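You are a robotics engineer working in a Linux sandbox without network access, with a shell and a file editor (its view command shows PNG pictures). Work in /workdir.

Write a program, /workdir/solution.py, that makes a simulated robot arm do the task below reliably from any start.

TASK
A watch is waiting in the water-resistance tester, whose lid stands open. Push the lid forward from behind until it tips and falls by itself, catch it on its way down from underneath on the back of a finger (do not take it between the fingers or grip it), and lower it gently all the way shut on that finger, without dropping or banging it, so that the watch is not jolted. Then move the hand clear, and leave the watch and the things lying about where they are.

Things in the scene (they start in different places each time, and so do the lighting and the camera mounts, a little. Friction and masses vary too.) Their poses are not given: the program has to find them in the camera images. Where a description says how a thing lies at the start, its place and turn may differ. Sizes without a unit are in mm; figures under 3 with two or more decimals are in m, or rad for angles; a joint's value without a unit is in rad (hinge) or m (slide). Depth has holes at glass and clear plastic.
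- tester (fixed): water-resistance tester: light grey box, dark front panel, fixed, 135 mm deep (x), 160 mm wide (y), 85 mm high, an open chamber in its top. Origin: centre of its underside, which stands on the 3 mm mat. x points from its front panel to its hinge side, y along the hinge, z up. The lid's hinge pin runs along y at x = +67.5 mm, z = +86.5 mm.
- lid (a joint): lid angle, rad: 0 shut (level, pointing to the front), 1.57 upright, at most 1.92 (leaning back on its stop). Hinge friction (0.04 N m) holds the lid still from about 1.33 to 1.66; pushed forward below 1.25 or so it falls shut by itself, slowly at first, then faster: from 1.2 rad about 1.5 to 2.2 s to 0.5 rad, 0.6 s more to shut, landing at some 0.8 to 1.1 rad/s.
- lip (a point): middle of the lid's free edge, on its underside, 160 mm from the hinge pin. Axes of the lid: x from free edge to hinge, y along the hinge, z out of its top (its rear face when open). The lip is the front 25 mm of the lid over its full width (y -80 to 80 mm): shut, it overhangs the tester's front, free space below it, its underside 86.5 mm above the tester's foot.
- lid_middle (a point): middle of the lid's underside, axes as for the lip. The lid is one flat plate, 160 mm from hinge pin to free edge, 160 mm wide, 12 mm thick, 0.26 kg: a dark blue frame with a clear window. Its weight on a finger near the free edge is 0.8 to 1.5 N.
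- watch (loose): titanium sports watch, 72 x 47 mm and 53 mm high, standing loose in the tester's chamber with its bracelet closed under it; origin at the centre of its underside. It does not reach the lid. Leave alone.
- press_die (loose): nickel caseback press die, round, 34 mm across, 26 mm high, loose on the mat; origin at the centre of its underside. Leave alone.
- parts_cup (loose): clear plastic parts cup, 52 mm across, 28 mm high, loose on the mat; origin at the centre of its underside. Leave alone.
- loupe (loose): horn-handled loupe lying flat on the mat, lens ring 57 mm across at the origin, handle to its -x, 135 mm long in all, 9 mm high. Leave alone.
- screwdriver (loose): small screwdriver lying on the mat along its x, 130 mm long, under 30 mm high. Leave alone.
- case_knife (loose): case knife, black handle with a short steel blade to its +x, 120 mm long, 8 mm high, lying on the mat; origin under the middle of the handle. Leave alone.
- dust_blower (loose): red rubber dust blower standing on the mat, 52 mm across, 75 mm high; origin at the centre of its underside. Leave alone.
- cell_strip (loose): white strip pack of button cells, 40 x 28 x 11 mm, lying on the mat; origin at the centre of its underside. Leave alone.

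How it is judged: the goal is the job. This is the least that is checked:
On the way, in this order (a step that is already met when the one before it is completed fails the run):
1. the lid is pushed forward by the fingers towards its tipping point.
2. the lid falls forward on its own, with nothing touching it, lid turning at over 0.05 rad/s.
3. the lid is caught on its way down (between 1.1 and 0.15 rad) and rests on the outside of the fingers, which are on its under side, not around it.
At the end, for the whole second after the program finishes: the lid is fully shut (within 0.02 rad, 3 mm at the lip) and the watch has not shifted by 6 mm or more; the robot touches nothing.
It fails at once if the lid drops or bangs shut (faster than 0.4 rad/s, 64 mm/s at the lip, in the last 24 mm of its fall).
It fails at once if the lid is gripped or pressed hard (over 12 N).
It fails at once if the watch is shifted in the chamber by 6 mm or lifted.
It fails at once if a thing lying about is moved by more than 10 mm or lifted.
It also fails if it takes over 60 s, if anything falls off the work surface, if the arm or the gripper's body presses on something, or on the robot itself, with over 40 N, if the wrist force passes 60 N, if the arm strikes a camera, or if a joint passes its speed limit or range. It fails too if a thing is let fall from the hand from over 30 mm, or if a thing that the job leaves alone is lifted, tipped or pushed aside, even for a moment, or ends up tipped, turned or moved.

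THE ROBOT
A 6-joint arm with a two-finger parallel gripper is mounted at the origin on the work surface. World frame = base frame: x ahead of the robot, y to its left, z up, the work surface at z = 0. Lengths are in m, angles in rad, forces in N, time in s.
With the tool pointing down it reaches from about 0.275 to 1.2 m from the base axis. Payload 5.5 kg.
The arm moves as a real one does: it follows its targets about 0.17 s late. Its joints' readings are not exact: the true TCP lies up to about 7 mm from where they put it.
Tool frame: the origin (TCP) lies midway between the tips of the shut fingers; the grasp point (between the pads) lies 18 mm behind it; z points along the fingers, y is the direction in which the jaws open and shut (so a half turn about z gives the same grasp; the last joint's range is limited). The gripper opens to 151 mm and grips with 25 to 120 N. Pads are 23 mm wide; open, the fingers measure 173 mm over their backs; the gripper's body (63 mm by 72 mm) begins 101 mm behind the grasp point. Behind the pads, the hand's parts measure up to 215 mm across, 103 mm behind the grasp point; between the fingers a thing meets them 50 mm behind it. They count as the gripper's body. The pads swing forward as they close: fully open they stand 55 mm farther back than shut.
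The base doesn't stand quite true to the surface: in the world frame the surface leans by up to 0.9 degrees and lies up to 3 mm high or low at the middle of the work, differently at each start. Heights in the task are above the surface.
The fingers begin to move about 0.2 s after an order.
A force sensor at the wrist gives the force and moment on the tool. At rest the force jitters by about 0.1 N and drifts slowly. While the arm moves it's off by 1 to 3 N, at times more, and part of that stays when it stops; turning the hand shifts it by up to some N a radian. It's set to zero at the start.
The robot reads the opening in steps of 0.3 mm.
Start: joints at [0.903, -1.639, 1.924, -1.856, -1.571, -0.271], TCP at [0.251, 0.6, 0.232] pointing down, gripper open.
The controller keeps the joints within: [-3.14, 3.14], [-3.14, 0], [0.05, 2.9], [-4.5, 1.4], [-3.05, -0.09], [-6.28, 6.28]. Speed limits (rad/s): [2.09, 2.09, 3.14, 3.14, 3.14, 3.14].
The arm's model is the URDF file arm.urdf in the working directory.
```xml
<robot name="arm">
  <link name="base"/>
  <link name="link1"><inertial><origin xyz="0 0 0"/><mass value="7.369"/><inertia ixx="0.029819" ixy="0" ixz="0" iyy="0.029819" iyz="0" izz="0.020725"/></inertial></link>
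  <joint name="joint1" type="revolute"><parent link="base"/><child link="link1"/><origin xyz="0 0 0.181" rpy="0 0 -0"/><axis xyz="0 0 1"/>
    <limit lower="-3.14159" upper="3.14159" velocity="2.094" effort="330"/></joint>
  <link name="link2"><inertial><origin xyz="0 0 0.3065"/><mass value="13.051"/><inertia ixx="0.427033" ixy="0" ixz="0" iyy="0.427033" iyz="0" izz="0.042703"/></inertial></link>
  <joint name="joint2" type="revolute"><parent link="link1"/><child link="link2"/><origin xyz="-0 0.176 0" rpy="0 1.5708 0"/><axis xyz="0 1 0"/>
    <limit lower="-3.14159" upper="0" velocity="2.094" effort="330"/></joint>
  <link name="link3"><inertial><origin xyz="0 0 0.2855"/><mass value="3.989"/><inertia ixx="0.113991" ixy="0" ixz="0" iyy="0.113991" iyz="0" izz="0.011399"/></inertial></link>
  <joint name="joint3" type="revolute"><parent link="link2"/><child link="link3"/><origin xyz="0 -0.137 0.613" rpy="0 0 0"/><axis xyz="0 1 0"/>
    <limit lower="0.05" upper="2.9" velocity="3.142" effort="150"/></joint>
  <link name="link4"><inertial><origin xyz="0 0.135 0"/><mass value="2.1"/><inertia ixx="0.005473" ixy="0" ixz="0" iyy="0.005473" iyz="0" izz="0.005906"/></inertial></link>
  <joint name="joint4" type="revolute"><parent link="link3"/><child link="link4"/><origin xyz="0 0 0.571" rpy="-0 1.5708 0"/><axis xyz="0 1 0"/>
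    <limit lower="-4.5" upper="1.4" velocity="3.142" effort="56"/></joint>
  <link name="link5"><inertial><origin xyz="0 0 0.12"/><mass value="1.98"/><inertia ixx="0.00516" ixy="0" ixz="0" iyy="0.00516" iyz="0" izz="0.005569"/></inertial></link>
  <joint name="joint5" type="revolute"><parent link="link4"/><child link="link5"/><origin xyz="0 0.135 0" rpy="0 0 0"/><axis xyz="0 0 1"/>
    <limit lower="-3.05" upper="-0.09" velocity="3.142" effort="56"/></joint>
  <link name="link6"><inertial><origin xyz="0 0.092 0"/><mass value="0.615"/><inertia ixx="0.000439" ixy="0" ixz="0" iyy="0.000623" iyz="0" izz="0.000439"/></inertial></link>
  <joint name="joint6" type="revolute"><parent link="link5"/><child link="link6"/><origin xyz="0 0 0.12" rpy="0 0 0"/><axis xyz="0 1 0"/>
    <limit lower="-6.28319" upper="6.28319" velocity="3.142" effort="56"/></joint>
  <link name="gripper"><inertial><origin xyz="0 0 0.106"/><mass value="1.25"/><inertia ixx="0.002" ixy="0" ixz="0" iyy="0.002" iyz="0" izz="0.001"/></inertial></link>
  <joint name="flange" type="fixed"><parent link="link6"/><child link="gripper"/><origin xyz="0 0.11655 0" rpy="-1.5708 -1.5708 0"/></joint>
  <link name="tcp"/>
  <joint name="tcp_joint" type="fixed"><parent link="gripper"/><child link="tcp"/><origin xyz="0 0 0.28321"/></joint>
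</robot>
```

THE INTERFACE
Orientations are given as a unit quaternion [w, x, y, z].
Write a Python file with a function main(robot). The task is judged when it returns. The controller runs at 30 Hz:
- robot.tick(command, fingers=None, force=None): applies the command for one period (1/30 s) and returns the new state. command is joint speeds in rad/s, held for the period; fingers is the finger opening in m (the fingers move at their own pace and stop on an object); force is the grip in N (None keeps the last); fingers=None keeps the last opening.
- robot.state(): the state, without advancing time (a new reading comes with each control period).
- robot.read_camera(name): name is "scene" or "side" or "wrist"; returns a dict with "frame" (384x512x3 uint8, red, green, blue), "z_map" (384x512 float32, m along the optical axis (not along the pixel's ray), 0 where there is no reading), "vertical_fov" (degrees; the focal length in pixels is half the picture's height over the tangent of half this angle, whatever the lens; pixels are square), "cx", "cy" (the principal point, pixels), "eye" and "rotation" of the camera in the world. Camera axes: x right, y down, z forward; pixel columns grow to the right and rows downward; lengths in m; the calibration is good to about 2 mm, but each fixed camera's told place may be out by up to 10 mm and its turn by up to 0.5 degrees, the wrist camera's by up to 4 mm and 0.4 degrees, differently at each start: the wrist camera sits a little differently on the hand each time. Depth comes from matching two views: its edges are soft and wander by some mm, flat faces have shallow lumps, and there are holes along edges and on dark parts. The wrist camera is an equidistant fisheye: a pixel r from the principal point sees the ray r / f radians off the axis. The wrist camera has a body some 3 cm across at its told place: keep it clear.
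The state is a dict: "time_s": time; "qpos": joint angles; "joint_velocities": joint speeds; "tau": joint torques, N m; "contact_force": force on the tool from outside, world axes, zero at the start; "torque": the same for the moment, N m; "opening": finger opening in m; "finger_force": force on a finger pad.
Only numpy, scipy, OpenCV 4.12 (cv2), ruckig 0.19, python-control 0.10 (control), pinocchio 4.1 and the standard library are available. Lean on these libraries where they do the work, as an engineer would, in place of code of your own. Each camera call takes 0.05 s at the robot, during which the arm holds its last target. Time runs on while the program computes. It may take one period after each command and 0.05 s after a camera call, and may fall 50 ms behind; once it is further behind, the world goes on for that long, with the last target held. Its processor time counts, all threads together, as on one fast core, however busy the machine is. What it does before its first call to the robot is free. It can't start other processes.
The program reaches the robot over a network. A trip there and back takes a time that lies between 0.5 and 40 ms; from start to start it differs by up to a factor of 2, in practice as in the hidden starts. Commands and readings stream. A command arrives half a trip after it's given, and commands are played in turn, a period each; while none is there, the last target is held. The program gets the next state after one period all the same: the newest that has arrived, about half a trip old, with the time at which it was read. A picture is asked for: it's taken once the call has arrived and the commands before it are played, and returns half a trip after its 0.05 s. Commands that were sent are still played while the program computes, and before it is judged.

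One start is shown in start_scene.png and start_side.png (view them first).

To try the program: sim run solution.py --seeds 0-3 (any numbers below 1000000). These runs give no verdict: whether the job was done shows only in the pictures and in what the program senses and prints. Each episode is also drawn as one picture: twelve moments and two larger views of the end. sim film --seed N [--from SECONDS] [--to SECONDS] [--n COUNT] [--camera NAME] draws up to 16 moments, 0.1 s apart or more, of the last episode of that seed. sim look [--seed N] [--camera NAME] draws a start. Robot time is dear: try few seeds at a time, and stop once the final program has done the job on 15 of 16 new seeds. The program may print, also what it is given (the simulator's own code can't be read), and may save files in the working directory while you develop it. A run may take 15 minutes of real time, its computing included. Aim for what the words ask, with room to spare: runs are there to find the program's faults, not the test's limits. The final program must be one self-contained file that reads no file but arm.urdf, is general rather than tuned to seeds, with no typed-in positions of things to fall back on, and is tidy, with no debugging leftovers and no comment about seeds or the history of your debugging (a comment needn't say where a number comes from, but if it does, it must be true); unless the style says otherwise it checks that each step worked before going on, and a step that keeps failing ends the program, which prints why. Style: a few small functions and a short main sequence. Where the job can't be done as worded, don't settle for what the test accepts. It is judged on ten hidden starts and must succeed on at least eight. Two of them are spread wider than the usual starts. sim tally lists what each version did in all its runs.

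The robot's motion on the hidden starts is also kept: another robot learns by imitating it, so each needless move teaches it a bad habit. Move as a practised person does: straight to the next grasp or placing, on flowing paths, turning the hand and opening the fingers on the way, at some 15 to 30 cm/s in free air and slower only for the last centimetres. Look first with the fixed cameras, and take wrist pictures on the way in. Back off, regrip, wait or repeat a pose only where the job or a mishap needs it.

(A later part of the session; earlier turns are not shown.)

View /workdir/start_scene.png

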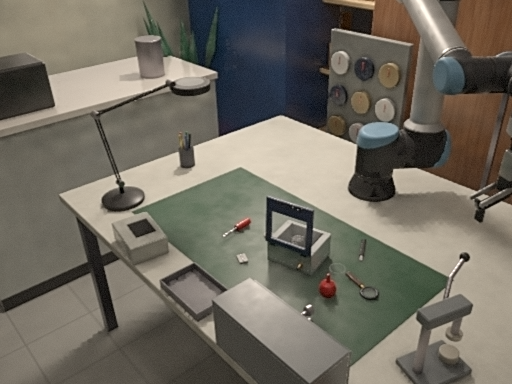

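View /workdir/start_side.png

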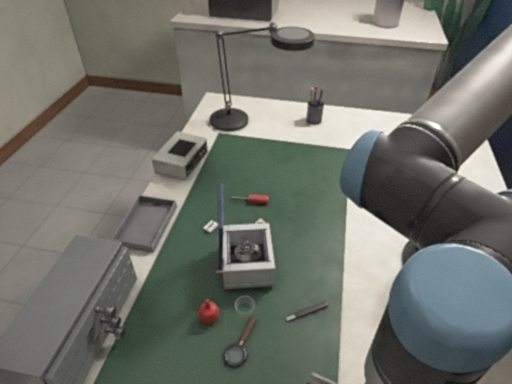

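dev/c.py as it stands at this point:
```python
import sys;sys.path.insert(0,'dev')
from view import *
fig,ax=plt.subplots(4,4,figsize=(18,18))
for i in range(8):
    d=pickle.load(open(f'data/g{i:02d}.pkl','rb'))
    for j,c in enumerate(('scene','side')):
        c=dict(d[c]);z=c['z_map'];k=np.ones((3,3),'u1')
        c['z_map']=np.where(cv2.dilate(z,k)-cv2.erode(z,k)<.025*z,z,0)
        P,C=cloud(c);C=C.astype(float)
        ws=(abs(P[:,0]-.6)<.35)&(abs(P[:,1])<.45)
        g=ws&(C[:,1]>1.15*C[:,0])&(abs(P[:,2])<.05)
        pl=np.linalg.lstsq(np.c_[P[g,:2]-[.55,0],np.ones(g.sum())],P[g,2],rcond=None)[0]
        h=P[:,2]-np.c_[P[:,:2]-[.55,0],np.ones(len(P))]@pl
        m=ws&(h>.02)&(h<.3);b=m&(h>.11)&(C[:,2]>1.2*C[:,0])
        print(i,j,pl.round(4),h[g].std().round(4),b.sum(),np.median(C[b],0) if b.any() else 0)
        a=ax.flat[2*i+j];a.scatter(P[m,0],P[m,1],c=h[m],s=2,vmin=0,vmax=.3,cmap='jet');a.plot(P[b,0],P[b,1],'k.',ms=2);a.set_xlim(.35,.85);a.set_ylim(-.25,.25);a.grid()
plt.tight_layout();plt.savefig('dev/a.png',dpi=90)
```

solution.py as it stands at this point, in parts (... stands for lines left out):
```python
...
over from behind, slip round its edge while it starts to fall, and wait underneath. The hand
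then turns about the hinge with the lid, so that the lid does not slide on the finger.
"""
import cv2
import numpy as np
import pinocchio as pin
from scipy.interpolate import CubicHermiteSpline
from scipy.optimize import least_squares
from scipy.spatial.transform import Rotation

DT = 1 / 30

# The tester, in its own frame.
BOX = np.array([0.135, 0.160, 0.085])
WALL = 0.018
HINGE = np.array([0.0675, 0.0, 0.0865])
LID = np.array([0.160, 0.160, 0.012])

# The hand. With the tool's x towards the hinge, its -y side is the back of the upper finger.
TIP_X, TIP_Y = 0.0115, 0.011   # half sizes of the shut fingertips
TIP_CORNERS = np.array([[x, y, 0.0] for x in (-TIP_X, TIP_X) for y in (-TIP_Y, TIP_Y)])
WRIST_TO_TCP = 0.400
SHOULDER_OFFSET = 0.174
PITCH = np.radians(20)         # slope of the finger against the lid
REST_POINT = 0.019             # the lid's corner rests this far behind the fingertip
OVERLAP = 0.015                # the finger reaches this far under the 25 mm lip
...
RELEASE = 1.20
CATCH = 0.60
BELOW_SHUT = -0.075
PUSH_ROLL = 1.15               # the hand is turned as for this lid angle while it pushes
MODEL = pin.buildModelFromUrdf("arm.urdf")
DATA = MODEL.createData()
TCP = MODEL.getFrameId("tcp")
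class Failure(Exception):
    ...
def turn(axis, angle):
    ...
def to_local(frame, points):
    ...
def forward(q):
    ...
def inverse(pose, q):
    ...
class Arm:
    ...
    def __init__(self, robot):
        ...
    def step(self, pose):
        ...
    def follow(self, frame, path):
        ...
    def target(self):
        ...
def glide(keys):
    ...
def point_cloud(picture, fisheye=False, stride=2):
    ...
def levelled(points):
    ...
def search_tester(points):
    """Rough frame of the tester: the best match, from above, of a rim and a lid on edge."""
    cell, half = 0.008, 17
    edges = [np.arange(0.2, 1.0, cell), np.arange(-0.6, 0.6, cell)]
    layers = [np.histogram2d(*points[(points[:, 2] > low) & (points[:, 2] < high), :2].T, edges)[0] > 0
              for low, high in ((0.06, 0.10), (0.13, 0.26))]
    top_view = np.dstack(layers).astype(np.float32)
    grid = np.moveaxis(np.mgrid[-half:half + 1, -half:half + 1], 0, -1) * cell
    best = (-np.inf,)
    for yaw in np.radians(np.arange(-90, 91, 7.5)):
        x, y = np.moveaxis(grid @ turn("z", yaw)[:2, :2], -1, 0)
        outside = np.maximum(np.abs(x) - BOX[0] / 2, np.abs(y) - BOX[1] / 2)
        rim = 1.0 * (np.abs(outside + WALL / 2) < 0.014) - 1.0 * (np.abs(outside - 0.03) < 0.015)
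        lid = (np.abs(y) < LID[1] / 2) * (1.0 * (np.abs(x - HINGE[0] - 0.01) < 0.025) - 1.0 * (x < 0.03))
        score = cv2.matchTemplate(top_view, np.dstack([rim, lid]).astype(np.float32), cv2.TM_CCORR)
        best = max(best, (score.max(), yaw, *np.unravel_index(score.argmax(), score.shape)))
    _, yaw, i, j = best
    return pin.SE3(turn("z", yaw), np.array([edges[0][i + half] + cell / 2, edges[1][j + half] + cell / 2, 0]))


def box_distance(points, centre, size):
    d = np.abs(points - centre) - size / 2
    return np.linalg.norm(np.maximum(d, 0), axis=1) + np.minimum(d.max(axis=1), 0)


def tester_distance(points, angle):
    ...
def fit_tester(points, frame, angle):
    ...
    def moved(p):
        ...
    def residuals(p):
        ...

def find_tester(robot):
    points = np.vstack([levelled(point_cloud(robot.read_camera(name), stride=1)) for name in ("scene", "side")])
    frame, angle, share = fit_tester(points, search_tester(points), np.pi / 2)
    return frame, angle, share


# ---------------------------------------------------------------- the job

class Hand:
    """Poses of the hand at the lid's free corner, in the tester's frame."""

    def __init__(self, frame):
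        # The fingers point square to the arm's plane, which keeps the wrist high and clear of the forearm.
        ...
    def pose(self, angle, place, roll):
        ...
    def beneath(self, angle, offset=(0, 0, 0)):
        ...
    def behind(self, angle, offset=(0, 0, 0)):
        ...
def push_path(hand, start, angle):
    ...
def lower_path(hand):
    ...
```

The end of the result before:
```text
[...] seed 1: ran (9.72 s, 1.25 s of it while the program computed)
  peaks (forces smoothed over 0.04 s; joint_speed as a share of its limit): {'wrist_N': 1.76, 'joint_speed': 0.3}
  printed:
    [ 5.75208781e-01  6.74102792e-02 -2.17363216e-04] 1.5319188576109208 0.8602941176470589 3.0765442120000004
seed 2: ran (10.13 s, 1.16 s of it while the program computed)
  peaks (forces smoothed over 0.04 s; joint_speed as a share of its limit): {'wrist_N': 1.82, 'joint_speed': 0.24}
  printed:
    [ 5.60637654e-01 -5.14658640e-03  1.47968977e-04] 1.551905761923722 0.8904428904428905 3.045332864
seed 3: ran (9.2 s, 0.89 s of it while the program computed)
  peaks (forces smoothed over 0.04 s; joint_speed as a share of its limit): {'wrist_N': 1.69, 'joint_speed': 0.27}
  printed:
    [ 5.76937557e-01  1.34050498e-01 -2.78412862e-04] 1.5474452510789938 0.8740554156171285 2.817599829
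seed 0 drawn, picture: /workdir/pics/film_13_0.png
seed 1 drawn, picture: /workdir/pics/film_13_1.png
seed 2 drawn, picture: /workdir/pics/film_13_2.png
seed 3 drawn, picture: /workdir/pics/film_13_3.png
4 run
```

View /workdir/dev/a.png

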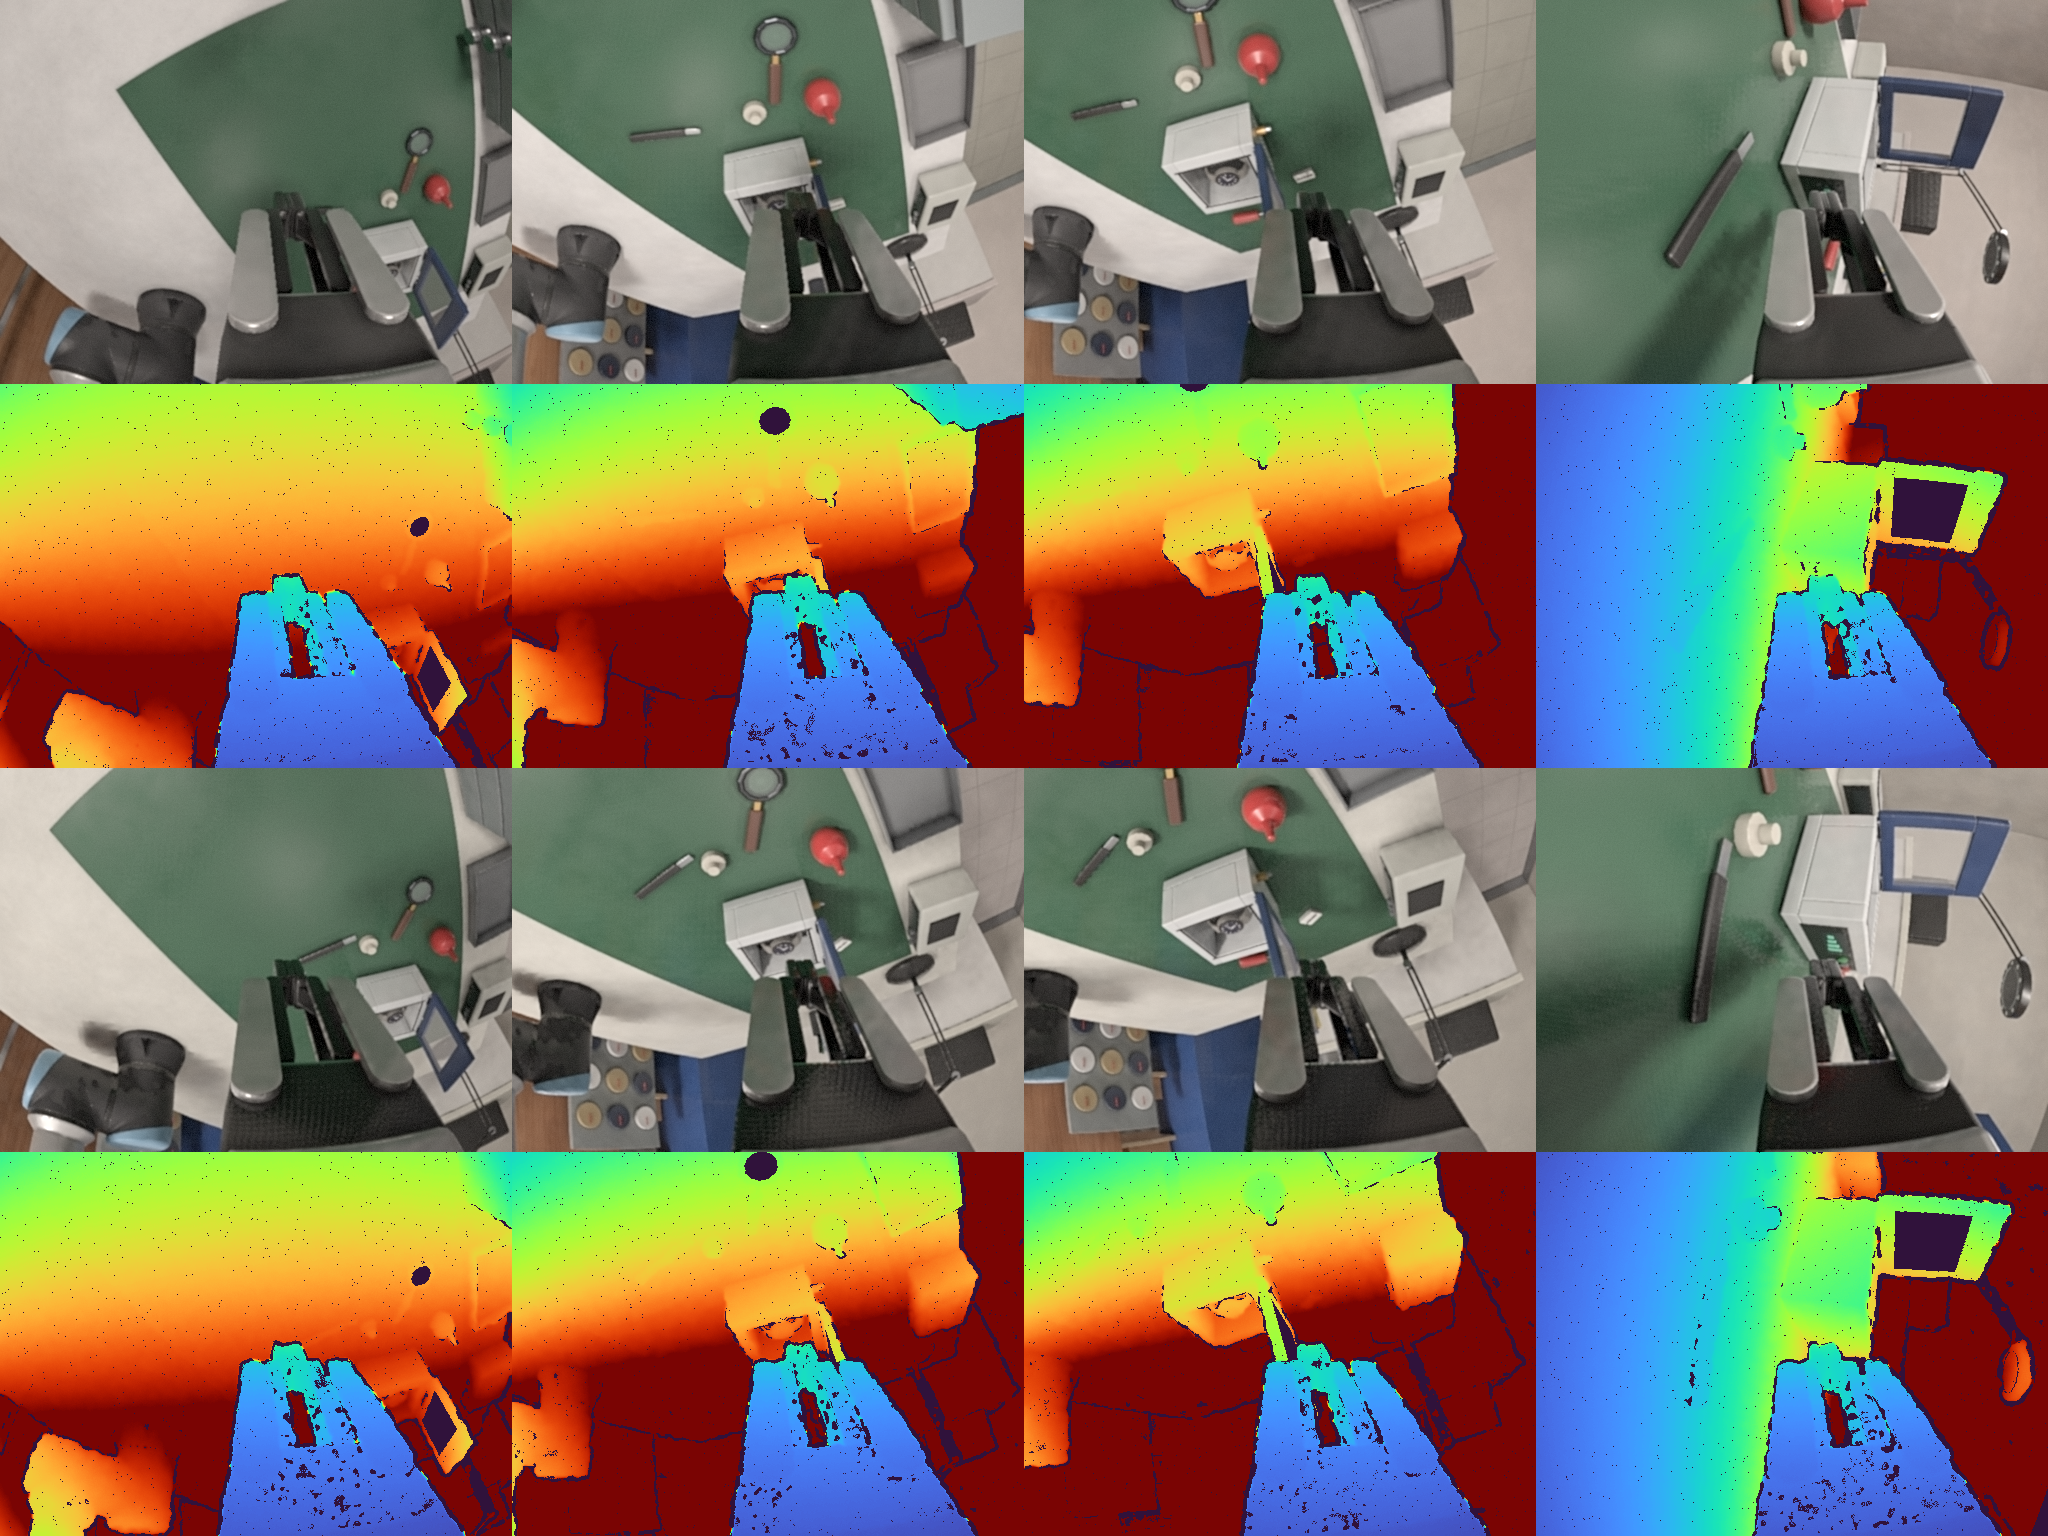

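```bash
cd /workdir; cat > dev/w.py <<'E'
import sys,time,pickle,glob;sys.path[:0]=['dev','.']
from solution import *
import matplotlib; matplotlib.use('Agg'); import matplotlib.pyplot as plt
np.set_printoptions(precision=1,suppress=True,linewidth=160)
fig,ax=plt.subplots(4,4,figsize=(20,20))
for i,n in enumerate(sorted(glob.glob('data/w_*'))):
    f,a,p=pickle.load(open(n,'rb'));f=pin.SE3(f);print(n,a)
    for k,(c,s) in enumerate(p):
        t=time.process_time();P=point_cloud(c,True);P=P[np.linalg.norm(P-c['eye'],axis=1)>.26]
        g,b,sh=fit_tester(P,f,a);t=time.process_time()-t;e=f.actInv(g)
        print('  ',k,(e.act(np.array([-.085,.07,.085]))-[-.085,.07,.085])*1e3,np.degrees(pin.log3(e.rotation)),round(b,3),round(sh,2),round(t,3))
        if k>=4:
            L=to_local(g,point_cloud(c,True,1))*1e3;m=(abs(L[:,0])<140)&(abs(L[:,1])<130)&(L[:,2]>15)&(L[:,2]<270)
            A=ax[i,2*(k-4)];A.scatter(L[m,0],L[m,1],c=L[m,2],s=1,cmap='jet',vmin=0,vmax=150);A.plot([-67.5,67.5,67.5,-67.5,-67.5],[-80,-80,80,80,-80],'k',lw=.5);A.axis([-130,130,-130,130])
            m&=abs(L[:,1])<85
            A=ax[i,2*(k-4)+1];A.scatter(L[m,0],L[m,2],c=L[m,1],s=1,cmap='jet');A.plot([-67.5,67.5,67.5,-67.5,-67.5],[0,0,85,85,0],'k',lw=.5);A.axis([-130,130,0,260])
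plt.tight_layout();plt.savefig('dev/a.png',dpi=90)
E
OMP_NUM_THREADS=1 python dev/w.py
```

View /workdir/dev/a.png

View /workdir/pics/film_13_3.png

```text
data/w_-0.005.pkl 1.551905761923722
   0 [-2.4  6.3  7.9] [ 1.  -1.2 -3.4] 1.595 0.91 0.046
   1 [-1.5  6.2  7.7] [ 0.4 -1.4 -3.2] 1.602 0.95 0.045
   2 [-0.3  7.   7.2] [ 0.7 -1.5 -3.6] 1.592 0.97 0.046
   3 [5.6 5.2 6.7] [ 0.6 -1.4 -2.8] 1.521 0.91 0.056
   4 [-2.2  5.7  5.9] [ 0.4 -1.4 -2.7] 1.542 0.83 0.053
   5 [-6.4  7.3  8.6] [ 1.4 -1.2 -2.7] 1.503 0.96 0.059
data/w_-0.111.pkl 1.555245960882968
   0 [ 0.2  2.9 14.7] [-0.  -0.3  0. ] 1.55 0.95 0.05
   1 [ 1.8  0.5 15.2] [ 0.4 -0.1  0.1] 1.544 0.97 0.053
   2 [ 3.7  1.2 15.3] [ 0.4 -0.3 -0.5] 1.541 0.99 0.072
   3 [ 3.7  1.1 15.1] [ 0.3 -0.3 -0.2] 1.666 0.9 0.065
   4 [ 6.2  1.2 15. ] [ 0.  -0.4 -0.3] 1.604 0.85 0.059
   5 [-1.1  1.6 12.8] [ 0.7 -0.3 -0.4] 1.54 0.99 0.047
data/w_0.067.pkl 1.5319188576109208
   0 [-3.1  5.7  9.7] [-0.5  0.6 -1.4] 1.525 0.92 0.058
   1 [-4.9  3.7  9.9] [-0.4  0.4 -0.5] 1.556 0.94 0.072
   2 [-1.5  2.8  9. ] [-0.5  0.1 -0.2] 1.539 0.98 0.062
   3 [-3.1  3.4  8.7] [-0.6  0.2 -0.4] 1.518 0.88 0.056
   4 [-3.1  3.5  8.5] [-0.6  0.3 -0.4] 1.532 0.92 0.058
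   5 [-5.   4.7  6.3] [-0.3  0.1 -0.4] 1.537 0.99 0.054
data/w_0.134.pkl 1.5474452510789938
   0 [-1.1 -2.7  8.6] [ 0.4 -1.   0.5] 1.56 0.88 0.042
   1 [-1.6 -3.5  8.4] [ 0.6 -1.2  0.8] 1.58 0.94 0.041
   2 [-3.1 -4.4  8.3] [ 0.5 -1.1  1.3] 1.596 0.99 0.067
   3 [-1.6 -4.7  7.6] [ 0.5 -1.3  1.5] 1.542 0.92 0.059
   4 [-0.2 -3.5  6.9] [ 0.2 -1.2  1.2] 1.558 0.9 0.054
   5 [-4.1 -2.6  8. ] [ 0.8 -1.1  1.1] 1.572 0.99 0.051
```

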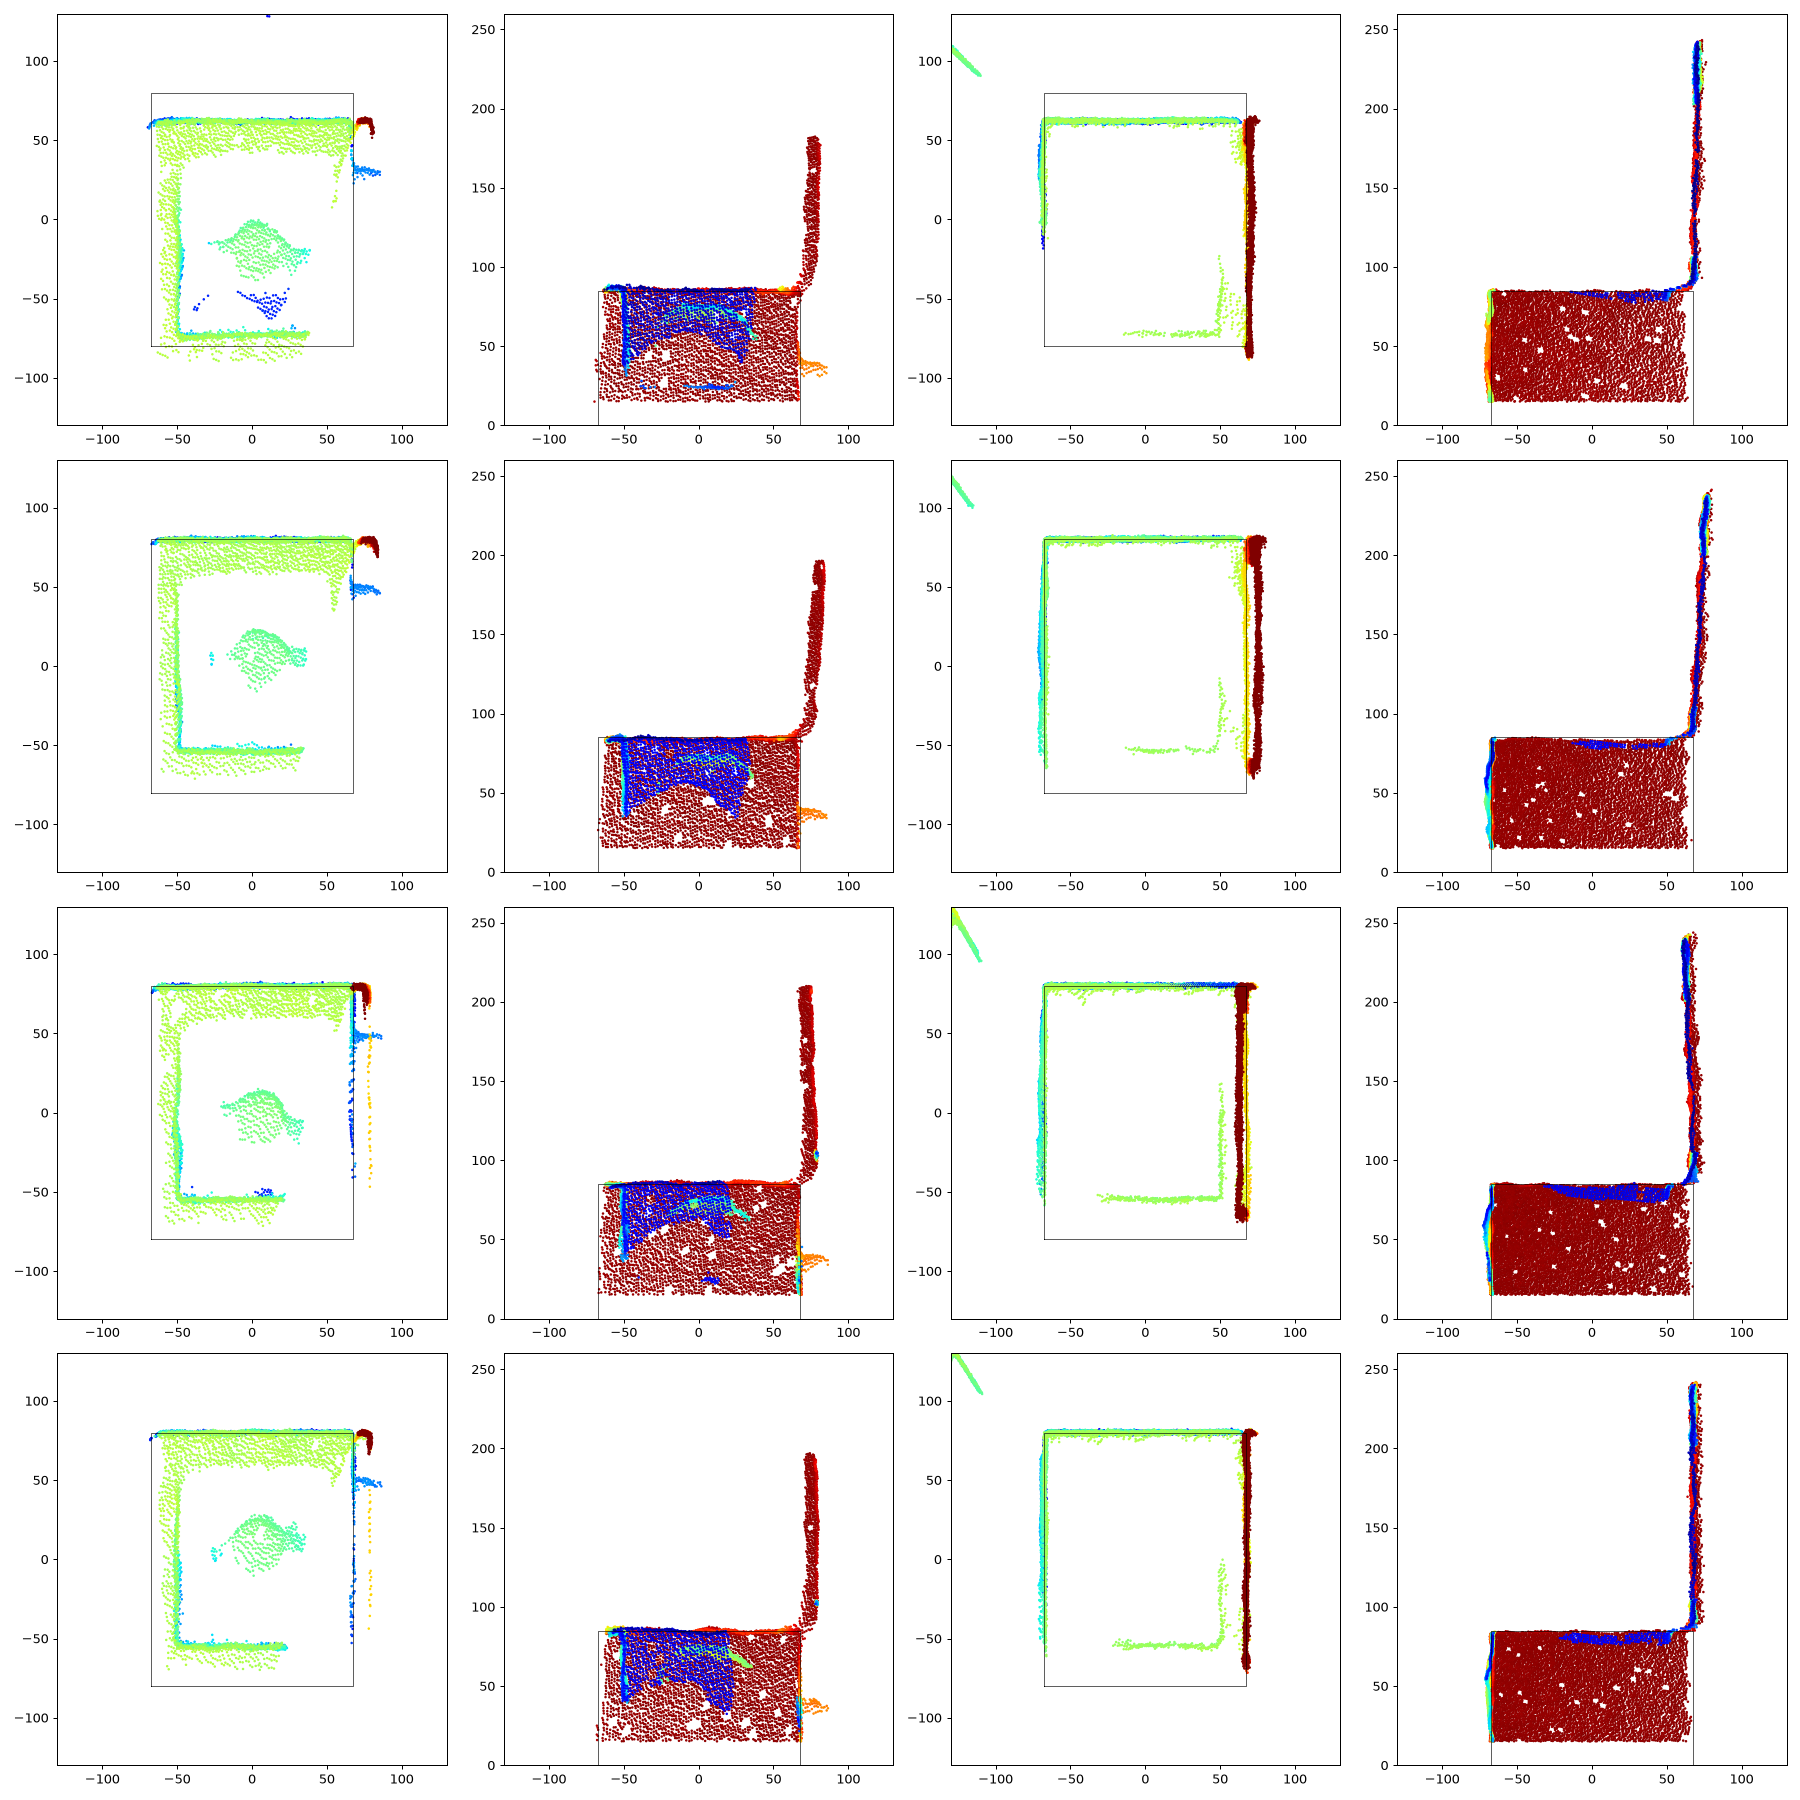

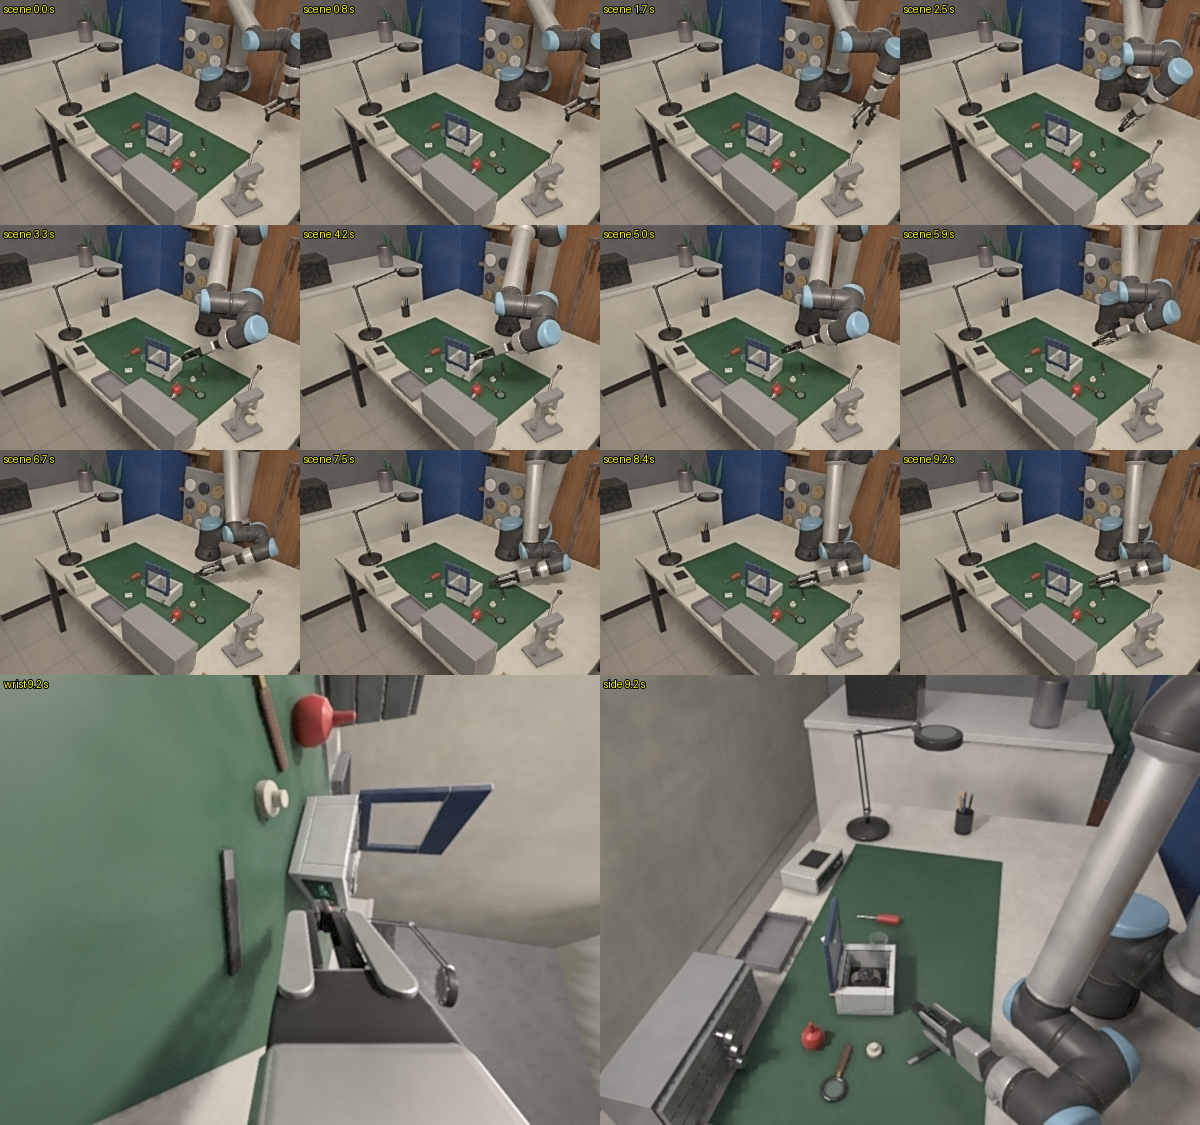

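```bash
cd /workdir; python - <<'E'
s=open('solution.py').read()
a=s.index('def box_distance');b=s.index('# ---------------------------------------------------------------- the job')
s=s[:a]+'''def faces(centre, size, outward=1):
    """The faces of a box, as rows of (low corner, high corner, normal)."""
    return np.array([[centre + n * size / 2 - (1 - abs(n)) * size / 2,
                      centre + n * size / 2 + (1 - abs(n)) * size / 2, outward * n]
                     for n in np.r_[np.eye(3), -np.eye(3)]])


BODY_FACES = np.r_[faces(BOX * [0, 0, 0.5], BOX)[:5],
                   faces(BOX * [0, 0, 0.5], CHAMBER, -1)[[0, 1, 3, 4]],
                   faces(np.zeros(3), np.array([1.0, 1.0, 0.0]))[[2]]]
LID_FACES = faces(LID * [-0.5, 0, 0.5], LID)


def gaps(points, eye, model):
    """Vectors to the points from the nearest of the faces that look towards the eye."""
    low, high, _ = model[np.sum((eye - model[:, 0]) * model[:, 2], axis=1) > 0].transpose(1, 0, 2)
    gap = points[:, None] - np.clip(points[:, None], low, high)
    return gap[np.arange(len(points)), np.sum(gap ** 2, axis=2).argmin(axis=1)]


def near_tester(points, frame):
    """A sample of the points on and around the tester, without its chamber's contents."""
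    local = to_local(frame, points)
    near = np.all(np.abs(local - [0, 0, 0.12]) < [0.15, 0.12, 0.15], axis=1)
    inside = np.all(np.abs(local[:, :2]) < CHAMBER[:2] / 2 - 0.012, axis=1) & (local[:, 2] < BOX[2])
    return points[near & ~inside][::np.sum(near) // 1200 + 1]


def fit_tester(points, eye, frame, angle):
    """Refine the tester's frame and lid angle by robust ICP; also gives the share of points that fit."""
    points = near_tester(points, frame)
    for scale in np.geomspace(0.015, 0.002, 12):
        local, lid_frame = to_local(frame, points), pin.SE3(turn("y", angle), HINGE)
        local_eye = frame.actInv(eye)
        body = gaps(local, local_eye, BODY_FACES)
        lid = gaps(to_local(lid_frame, local), lid_frame.actInv(local_eye), LID_FACES) @ lid_frame.rotation.T
        on_lid = np.sum(lid ** 2, axis=1) < np.sum(body ** 2, axis=1)
        gap = np.where(on_lid[:, None], lid, body)
        distance = np.linalg.norm(gap, axis=1) + 1e-9
        normal = gap / distance[:, None]
        jacobian = np.c_[normal, np.cross(local, normal), on_lid * np.cross(local - HINGE, normal)[:, 1]]
        weighted = jacobian.T / (1 + (distance / scale) ** 2) ** 2
        step = np.linalg.solve(weighted @ jacobian + np.diag([1.0] * 3 + [0.01] * 4), weighted @ distance)
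        frame, angle = frame * pin.exp6(step[:6]), angle + step[6]
    raised = local[:, 2] > 0.03
    return frame, angle, np.sum(distance[raised] < 0.006) / max(raised.sum(), 150)


def find_tester(robot):
    pictures = [robot.read_camera(name) for name in ("scene", "side")]
    clouds = [levelled(point_cloud(picture)) for picture in pictures]
    rough = search_tester(np.vstack(clouds))
    fits = [fit_tester(cloud, picture["eye"], rough, np.pi / 2) for cloud, picture in zip(clouds, pictures)]
    return rough,fits


'''+s[b:]
s=s.replace("WALL = 0.018\n","CHAMBER = np.array([0.100, 0.110, 0.085])\n").replace("np.abs(outside + WALL / 2)","np.abs(outside + 0.01)").replace("from scipy.optimize import least_squares\n","")
open('solution.py','w').write(s)
E
cat > dev/off2.py <<'E'
import sys,time,pickle;sys.path[:0]=['dev','.']
from solution import *
cv2.setNumThreads(1)
np.set_printoptions(precision=3,suppress=True,linewidth=160)
class R:
    def __init__(s,d):s.d=d
    def read_camera(s,n):return s.d[n]
for i in range(8):
    d=pickle.load(open(f'data/g{i:02d}.pkl','rb'));t=time.process_time()
    r,F=find_tester(R(d));print(i,r.translation,pin.log3(r.rotation),round(time.process_time()-t,3))
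    for f,a,sh in F:print('  ',f.translation,pin.log3(f.rotation),round(a,3),round(sh,2))
E
export OMP_NUM_THREADS=1;python dev/off2.py; sed -i "s/fit_tester(P,f,a)/fit_tester(P,c['eye'],f,a)/" dev/w.py; python dev/w.py
cat > dev/tip.py <<'E'
import sys,time,pickle,glob;sys.path[:0]=['dev','.']
from solution import *
import matplotlib; matplotlib.use('Agg'); import matplotlib.pyplot as plt
fig,ax=plt.subplots(4,3,figsize=(21,20))
for i,n in enumerate(sorted(glob.glob('data/w_*'))):
    f,a,p=pickle.load(open(n,'rb'));c,s=p[4];T=forward(s['qpos'])
    L=to_local(T,point_cloud(c,True,1))*1e3;m=(L[:,2]<20)&(L[:,2]>-160)&(abs(L[:,1])<50)&(abs(L[:,0])<50)
    ax[i,0].scatter(L[m,2],L[m,1],c=L[m,0],s=3,cmap='jet');ax[i,1].scatter(L[m,2],L[m,0],c=L[m,1],s=1,cmap='jet');ax[i,0].grid();ax[i,1].grid()
    C=Rotation.from_quat(c['rotation'],scalar_first=True).inv().apply(np.array([[.0115,y,z] for y in(-.011,.011) for z in(0,-.03)])@T.rotation.T+T.translation-c['eye'])
    r=np.hypot(C[:,0],C[:,1]);uv=C[:,:2]/r[:,None]*np.arctan2(r,C[:,2])[:,None]*192/np.tan(np.radians(c['vertical_fov'])/2)+[c['cx'],c['cy']]
    ax[i,2].imshow(c['frame']);ax[i,2].plot(*uv.T,'r+');ax[i,2].axis([230,350,250,170])
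plt.tight_layout();plt.savefig('dev/b.png',dpi=90)
E
python dev/tip.py
```

View /workdir/dev/b.png

```text
0 [0.58  0.076 0.   ] [0.    0.    0.262] 0.207
   [ 0.577  0.07  -0.002] [ 0.033 -0.002  0.161] 1.521 0.93
   [ 0.573  0.064 -0.   ] [-0.003 -0.001  0.174] 1.54 0.91
1 [0.564 0.004 0.   ] [ 0.    -0.    -0.262] 0.184
   [ 0.545 -0.004 -0.001] [ 0.02  -0.003 -0.248] 1.59 0.85
   [ 0.56  -0.006  0.   ] [ 0.006  0.009 -0.247] 1.578 0.94
2 [ 0.58  -0.108  0.   ] [ 0.    -0.    -0.262] 0.208
   [ 0.569 -0.116 -0.001] [ 0.003 -0.004 -0.307] 1.655 0.81
   [ 0.583 -0.112 -0.   ] [ 0.01   0.007 -0.291] 1.637 0.94
3 [0.58 0.14 0.  ] [0.    0.    0.131] 0.19
   [0.579 0.128 0.001] [-0.021 -0.007  0.19 ] 1.543 0.94
   [ 0.575  0.133 -0.   ] [-0.003 -0.001  0.177] 1.564 0.96
4 [0.484 0.148 0.   ] [ 0.    -0.    -0.131] 0.184
   [0.481 0.135 0.   ] [ 0.02 -0.   -0.1 ] 1.638 0.87
   [0.478 0.143 0.   ] [ 0.006 -0.005 -0.091] 1.628 0.97
5 [ 0.596 -0.108  0.   ] [ 0.    -0.    -0.131] 0.243
   [ 0.592 -0.124  0.001] [ 0.023  0.017 -0.091] 1.566 0.8
   [ 0.594 -0.112 -0.001] [ 0.017  0.016 -0.048] 1.569 0.95
6 [0.564 0.052 0.   ] [0.    0.    0.131] 0.202
   [0.554 0.045 0.   ] [0.011 0.003 0.204] 1.601 0.95
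   [0.565 0.045 0.001] [ 0.002 -0.008  0.207] 1.605 0.94
7 [0.556 0.132 0.   ] [0.    0.    0.262] 0.194
   [ 0.559  0.122 -0.001] [ 0.02  -0.004  0.176] 1.627 0.91
   [ 0.55   0.127 -0.   ] [-0.002 -0.004  0.226] 1.649 0.92
data/w_-0.005.pkl 1.551905761923722
   0 [ -3.8 -12.2   7.5] [ 0.9 -1.2 -3.3] 1.595 0.99 0.027
   1 [ -3.6 -12.5   7.3] [ 0.7 -1.5 -2.8] 1.607 1.0 0.026
   2 [ -1.8 -12.5   6.6] [ 0.8 -1.6 -2.7] 1.59 1.0 0.021
   3 [ -4.1 -12.4   6.3] [ 0.5 -1.4 -2.5] 1.653 1.0 0.02
   4 [ -2.6 -12.5   5.9] [ 0.4 -1.4 -2.7] 1.562 0.99 0.023
   5 [ -7.8 -10.5   8.2] [ 0.9 -1.4 -2.5] 1.598 1.0 0.019
data/w_-0.111.pkl 1.555245960882968
   0 [ 0.7  2.6 14.4] [ 0.4 -0.3 -0.3] 1.639 0.97 0.021
   1 [ 1.2 -0.1 15.1] [ 0.5 -0.1  0.5] 1.631 0.97 0.019
   2 [ 3.4  0.9 15.2] [ 0.3 -0.3 -0.2] 1.629 1.0 0.019
   3 [ 4.4  1.2 15.1] [ 0.2 -0.3 -0.3] 1.587 0.94 0.018
   4 [ 6.2  1.  14.8] [ 0.1 -0.4 -0.3] 1.603 0.97 0.018
   5 [-1.4  1.6 12.7] [ 0.6 -0.4 -0.3] 1.631 1.0 0.02
data/w_0.067.pkl 1.5319188576109208
   0 [-3.4  4.5  9.1] [-0.3  0.3 -0.9] 1.529 1.0 0.025
   1 [-3.4  3.1  9.9] [-0.4  0.4 -0.3] 1.545 1.0 0.025
   2 [-2.   2.9  8.9] [-0.5  0.2 -0.3] 1.544 0.98 0.025
   3 [-3.5  3.   8.6] [-0.5  0.1 -0.2] 1.525 0.99 0.023
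   4 [-3.4  3.   8.5] [-0.4  0.2 -0.2] 1.531 0.99 0.023
   5 [-5.   4.6  6.4] [-0.1  0.2 -0.3] 1.535 1.0 0.021
data/w_0.134.pkl 1.5474452510789938
   0 [-0.9 -3.3  8.4] [ 0.5 -1.   0.5] 1.562 0.98 0.018
   1 [-2.  -4.   8.1] [ 0.6 -1.3  1. ] 1.585 1.0 0.018
   2 [-0.9 -4.6  8.2] [ 0.5 -1.2  1.4] 1.584 0.99 0.023
   3 [-1.4 -4.6  7.6] [ 0.4 -1.2  1.4] 1.55 0.99 0.019
   4 [-0.1 -3.6  6.8] [ 0.2 -1.3  1.1] 1.556 0.99 0.025
   5 [-4.3 -2.8  8. ] [ 0.8 -1.2  1.2] 1.573 1.0 0.021
```

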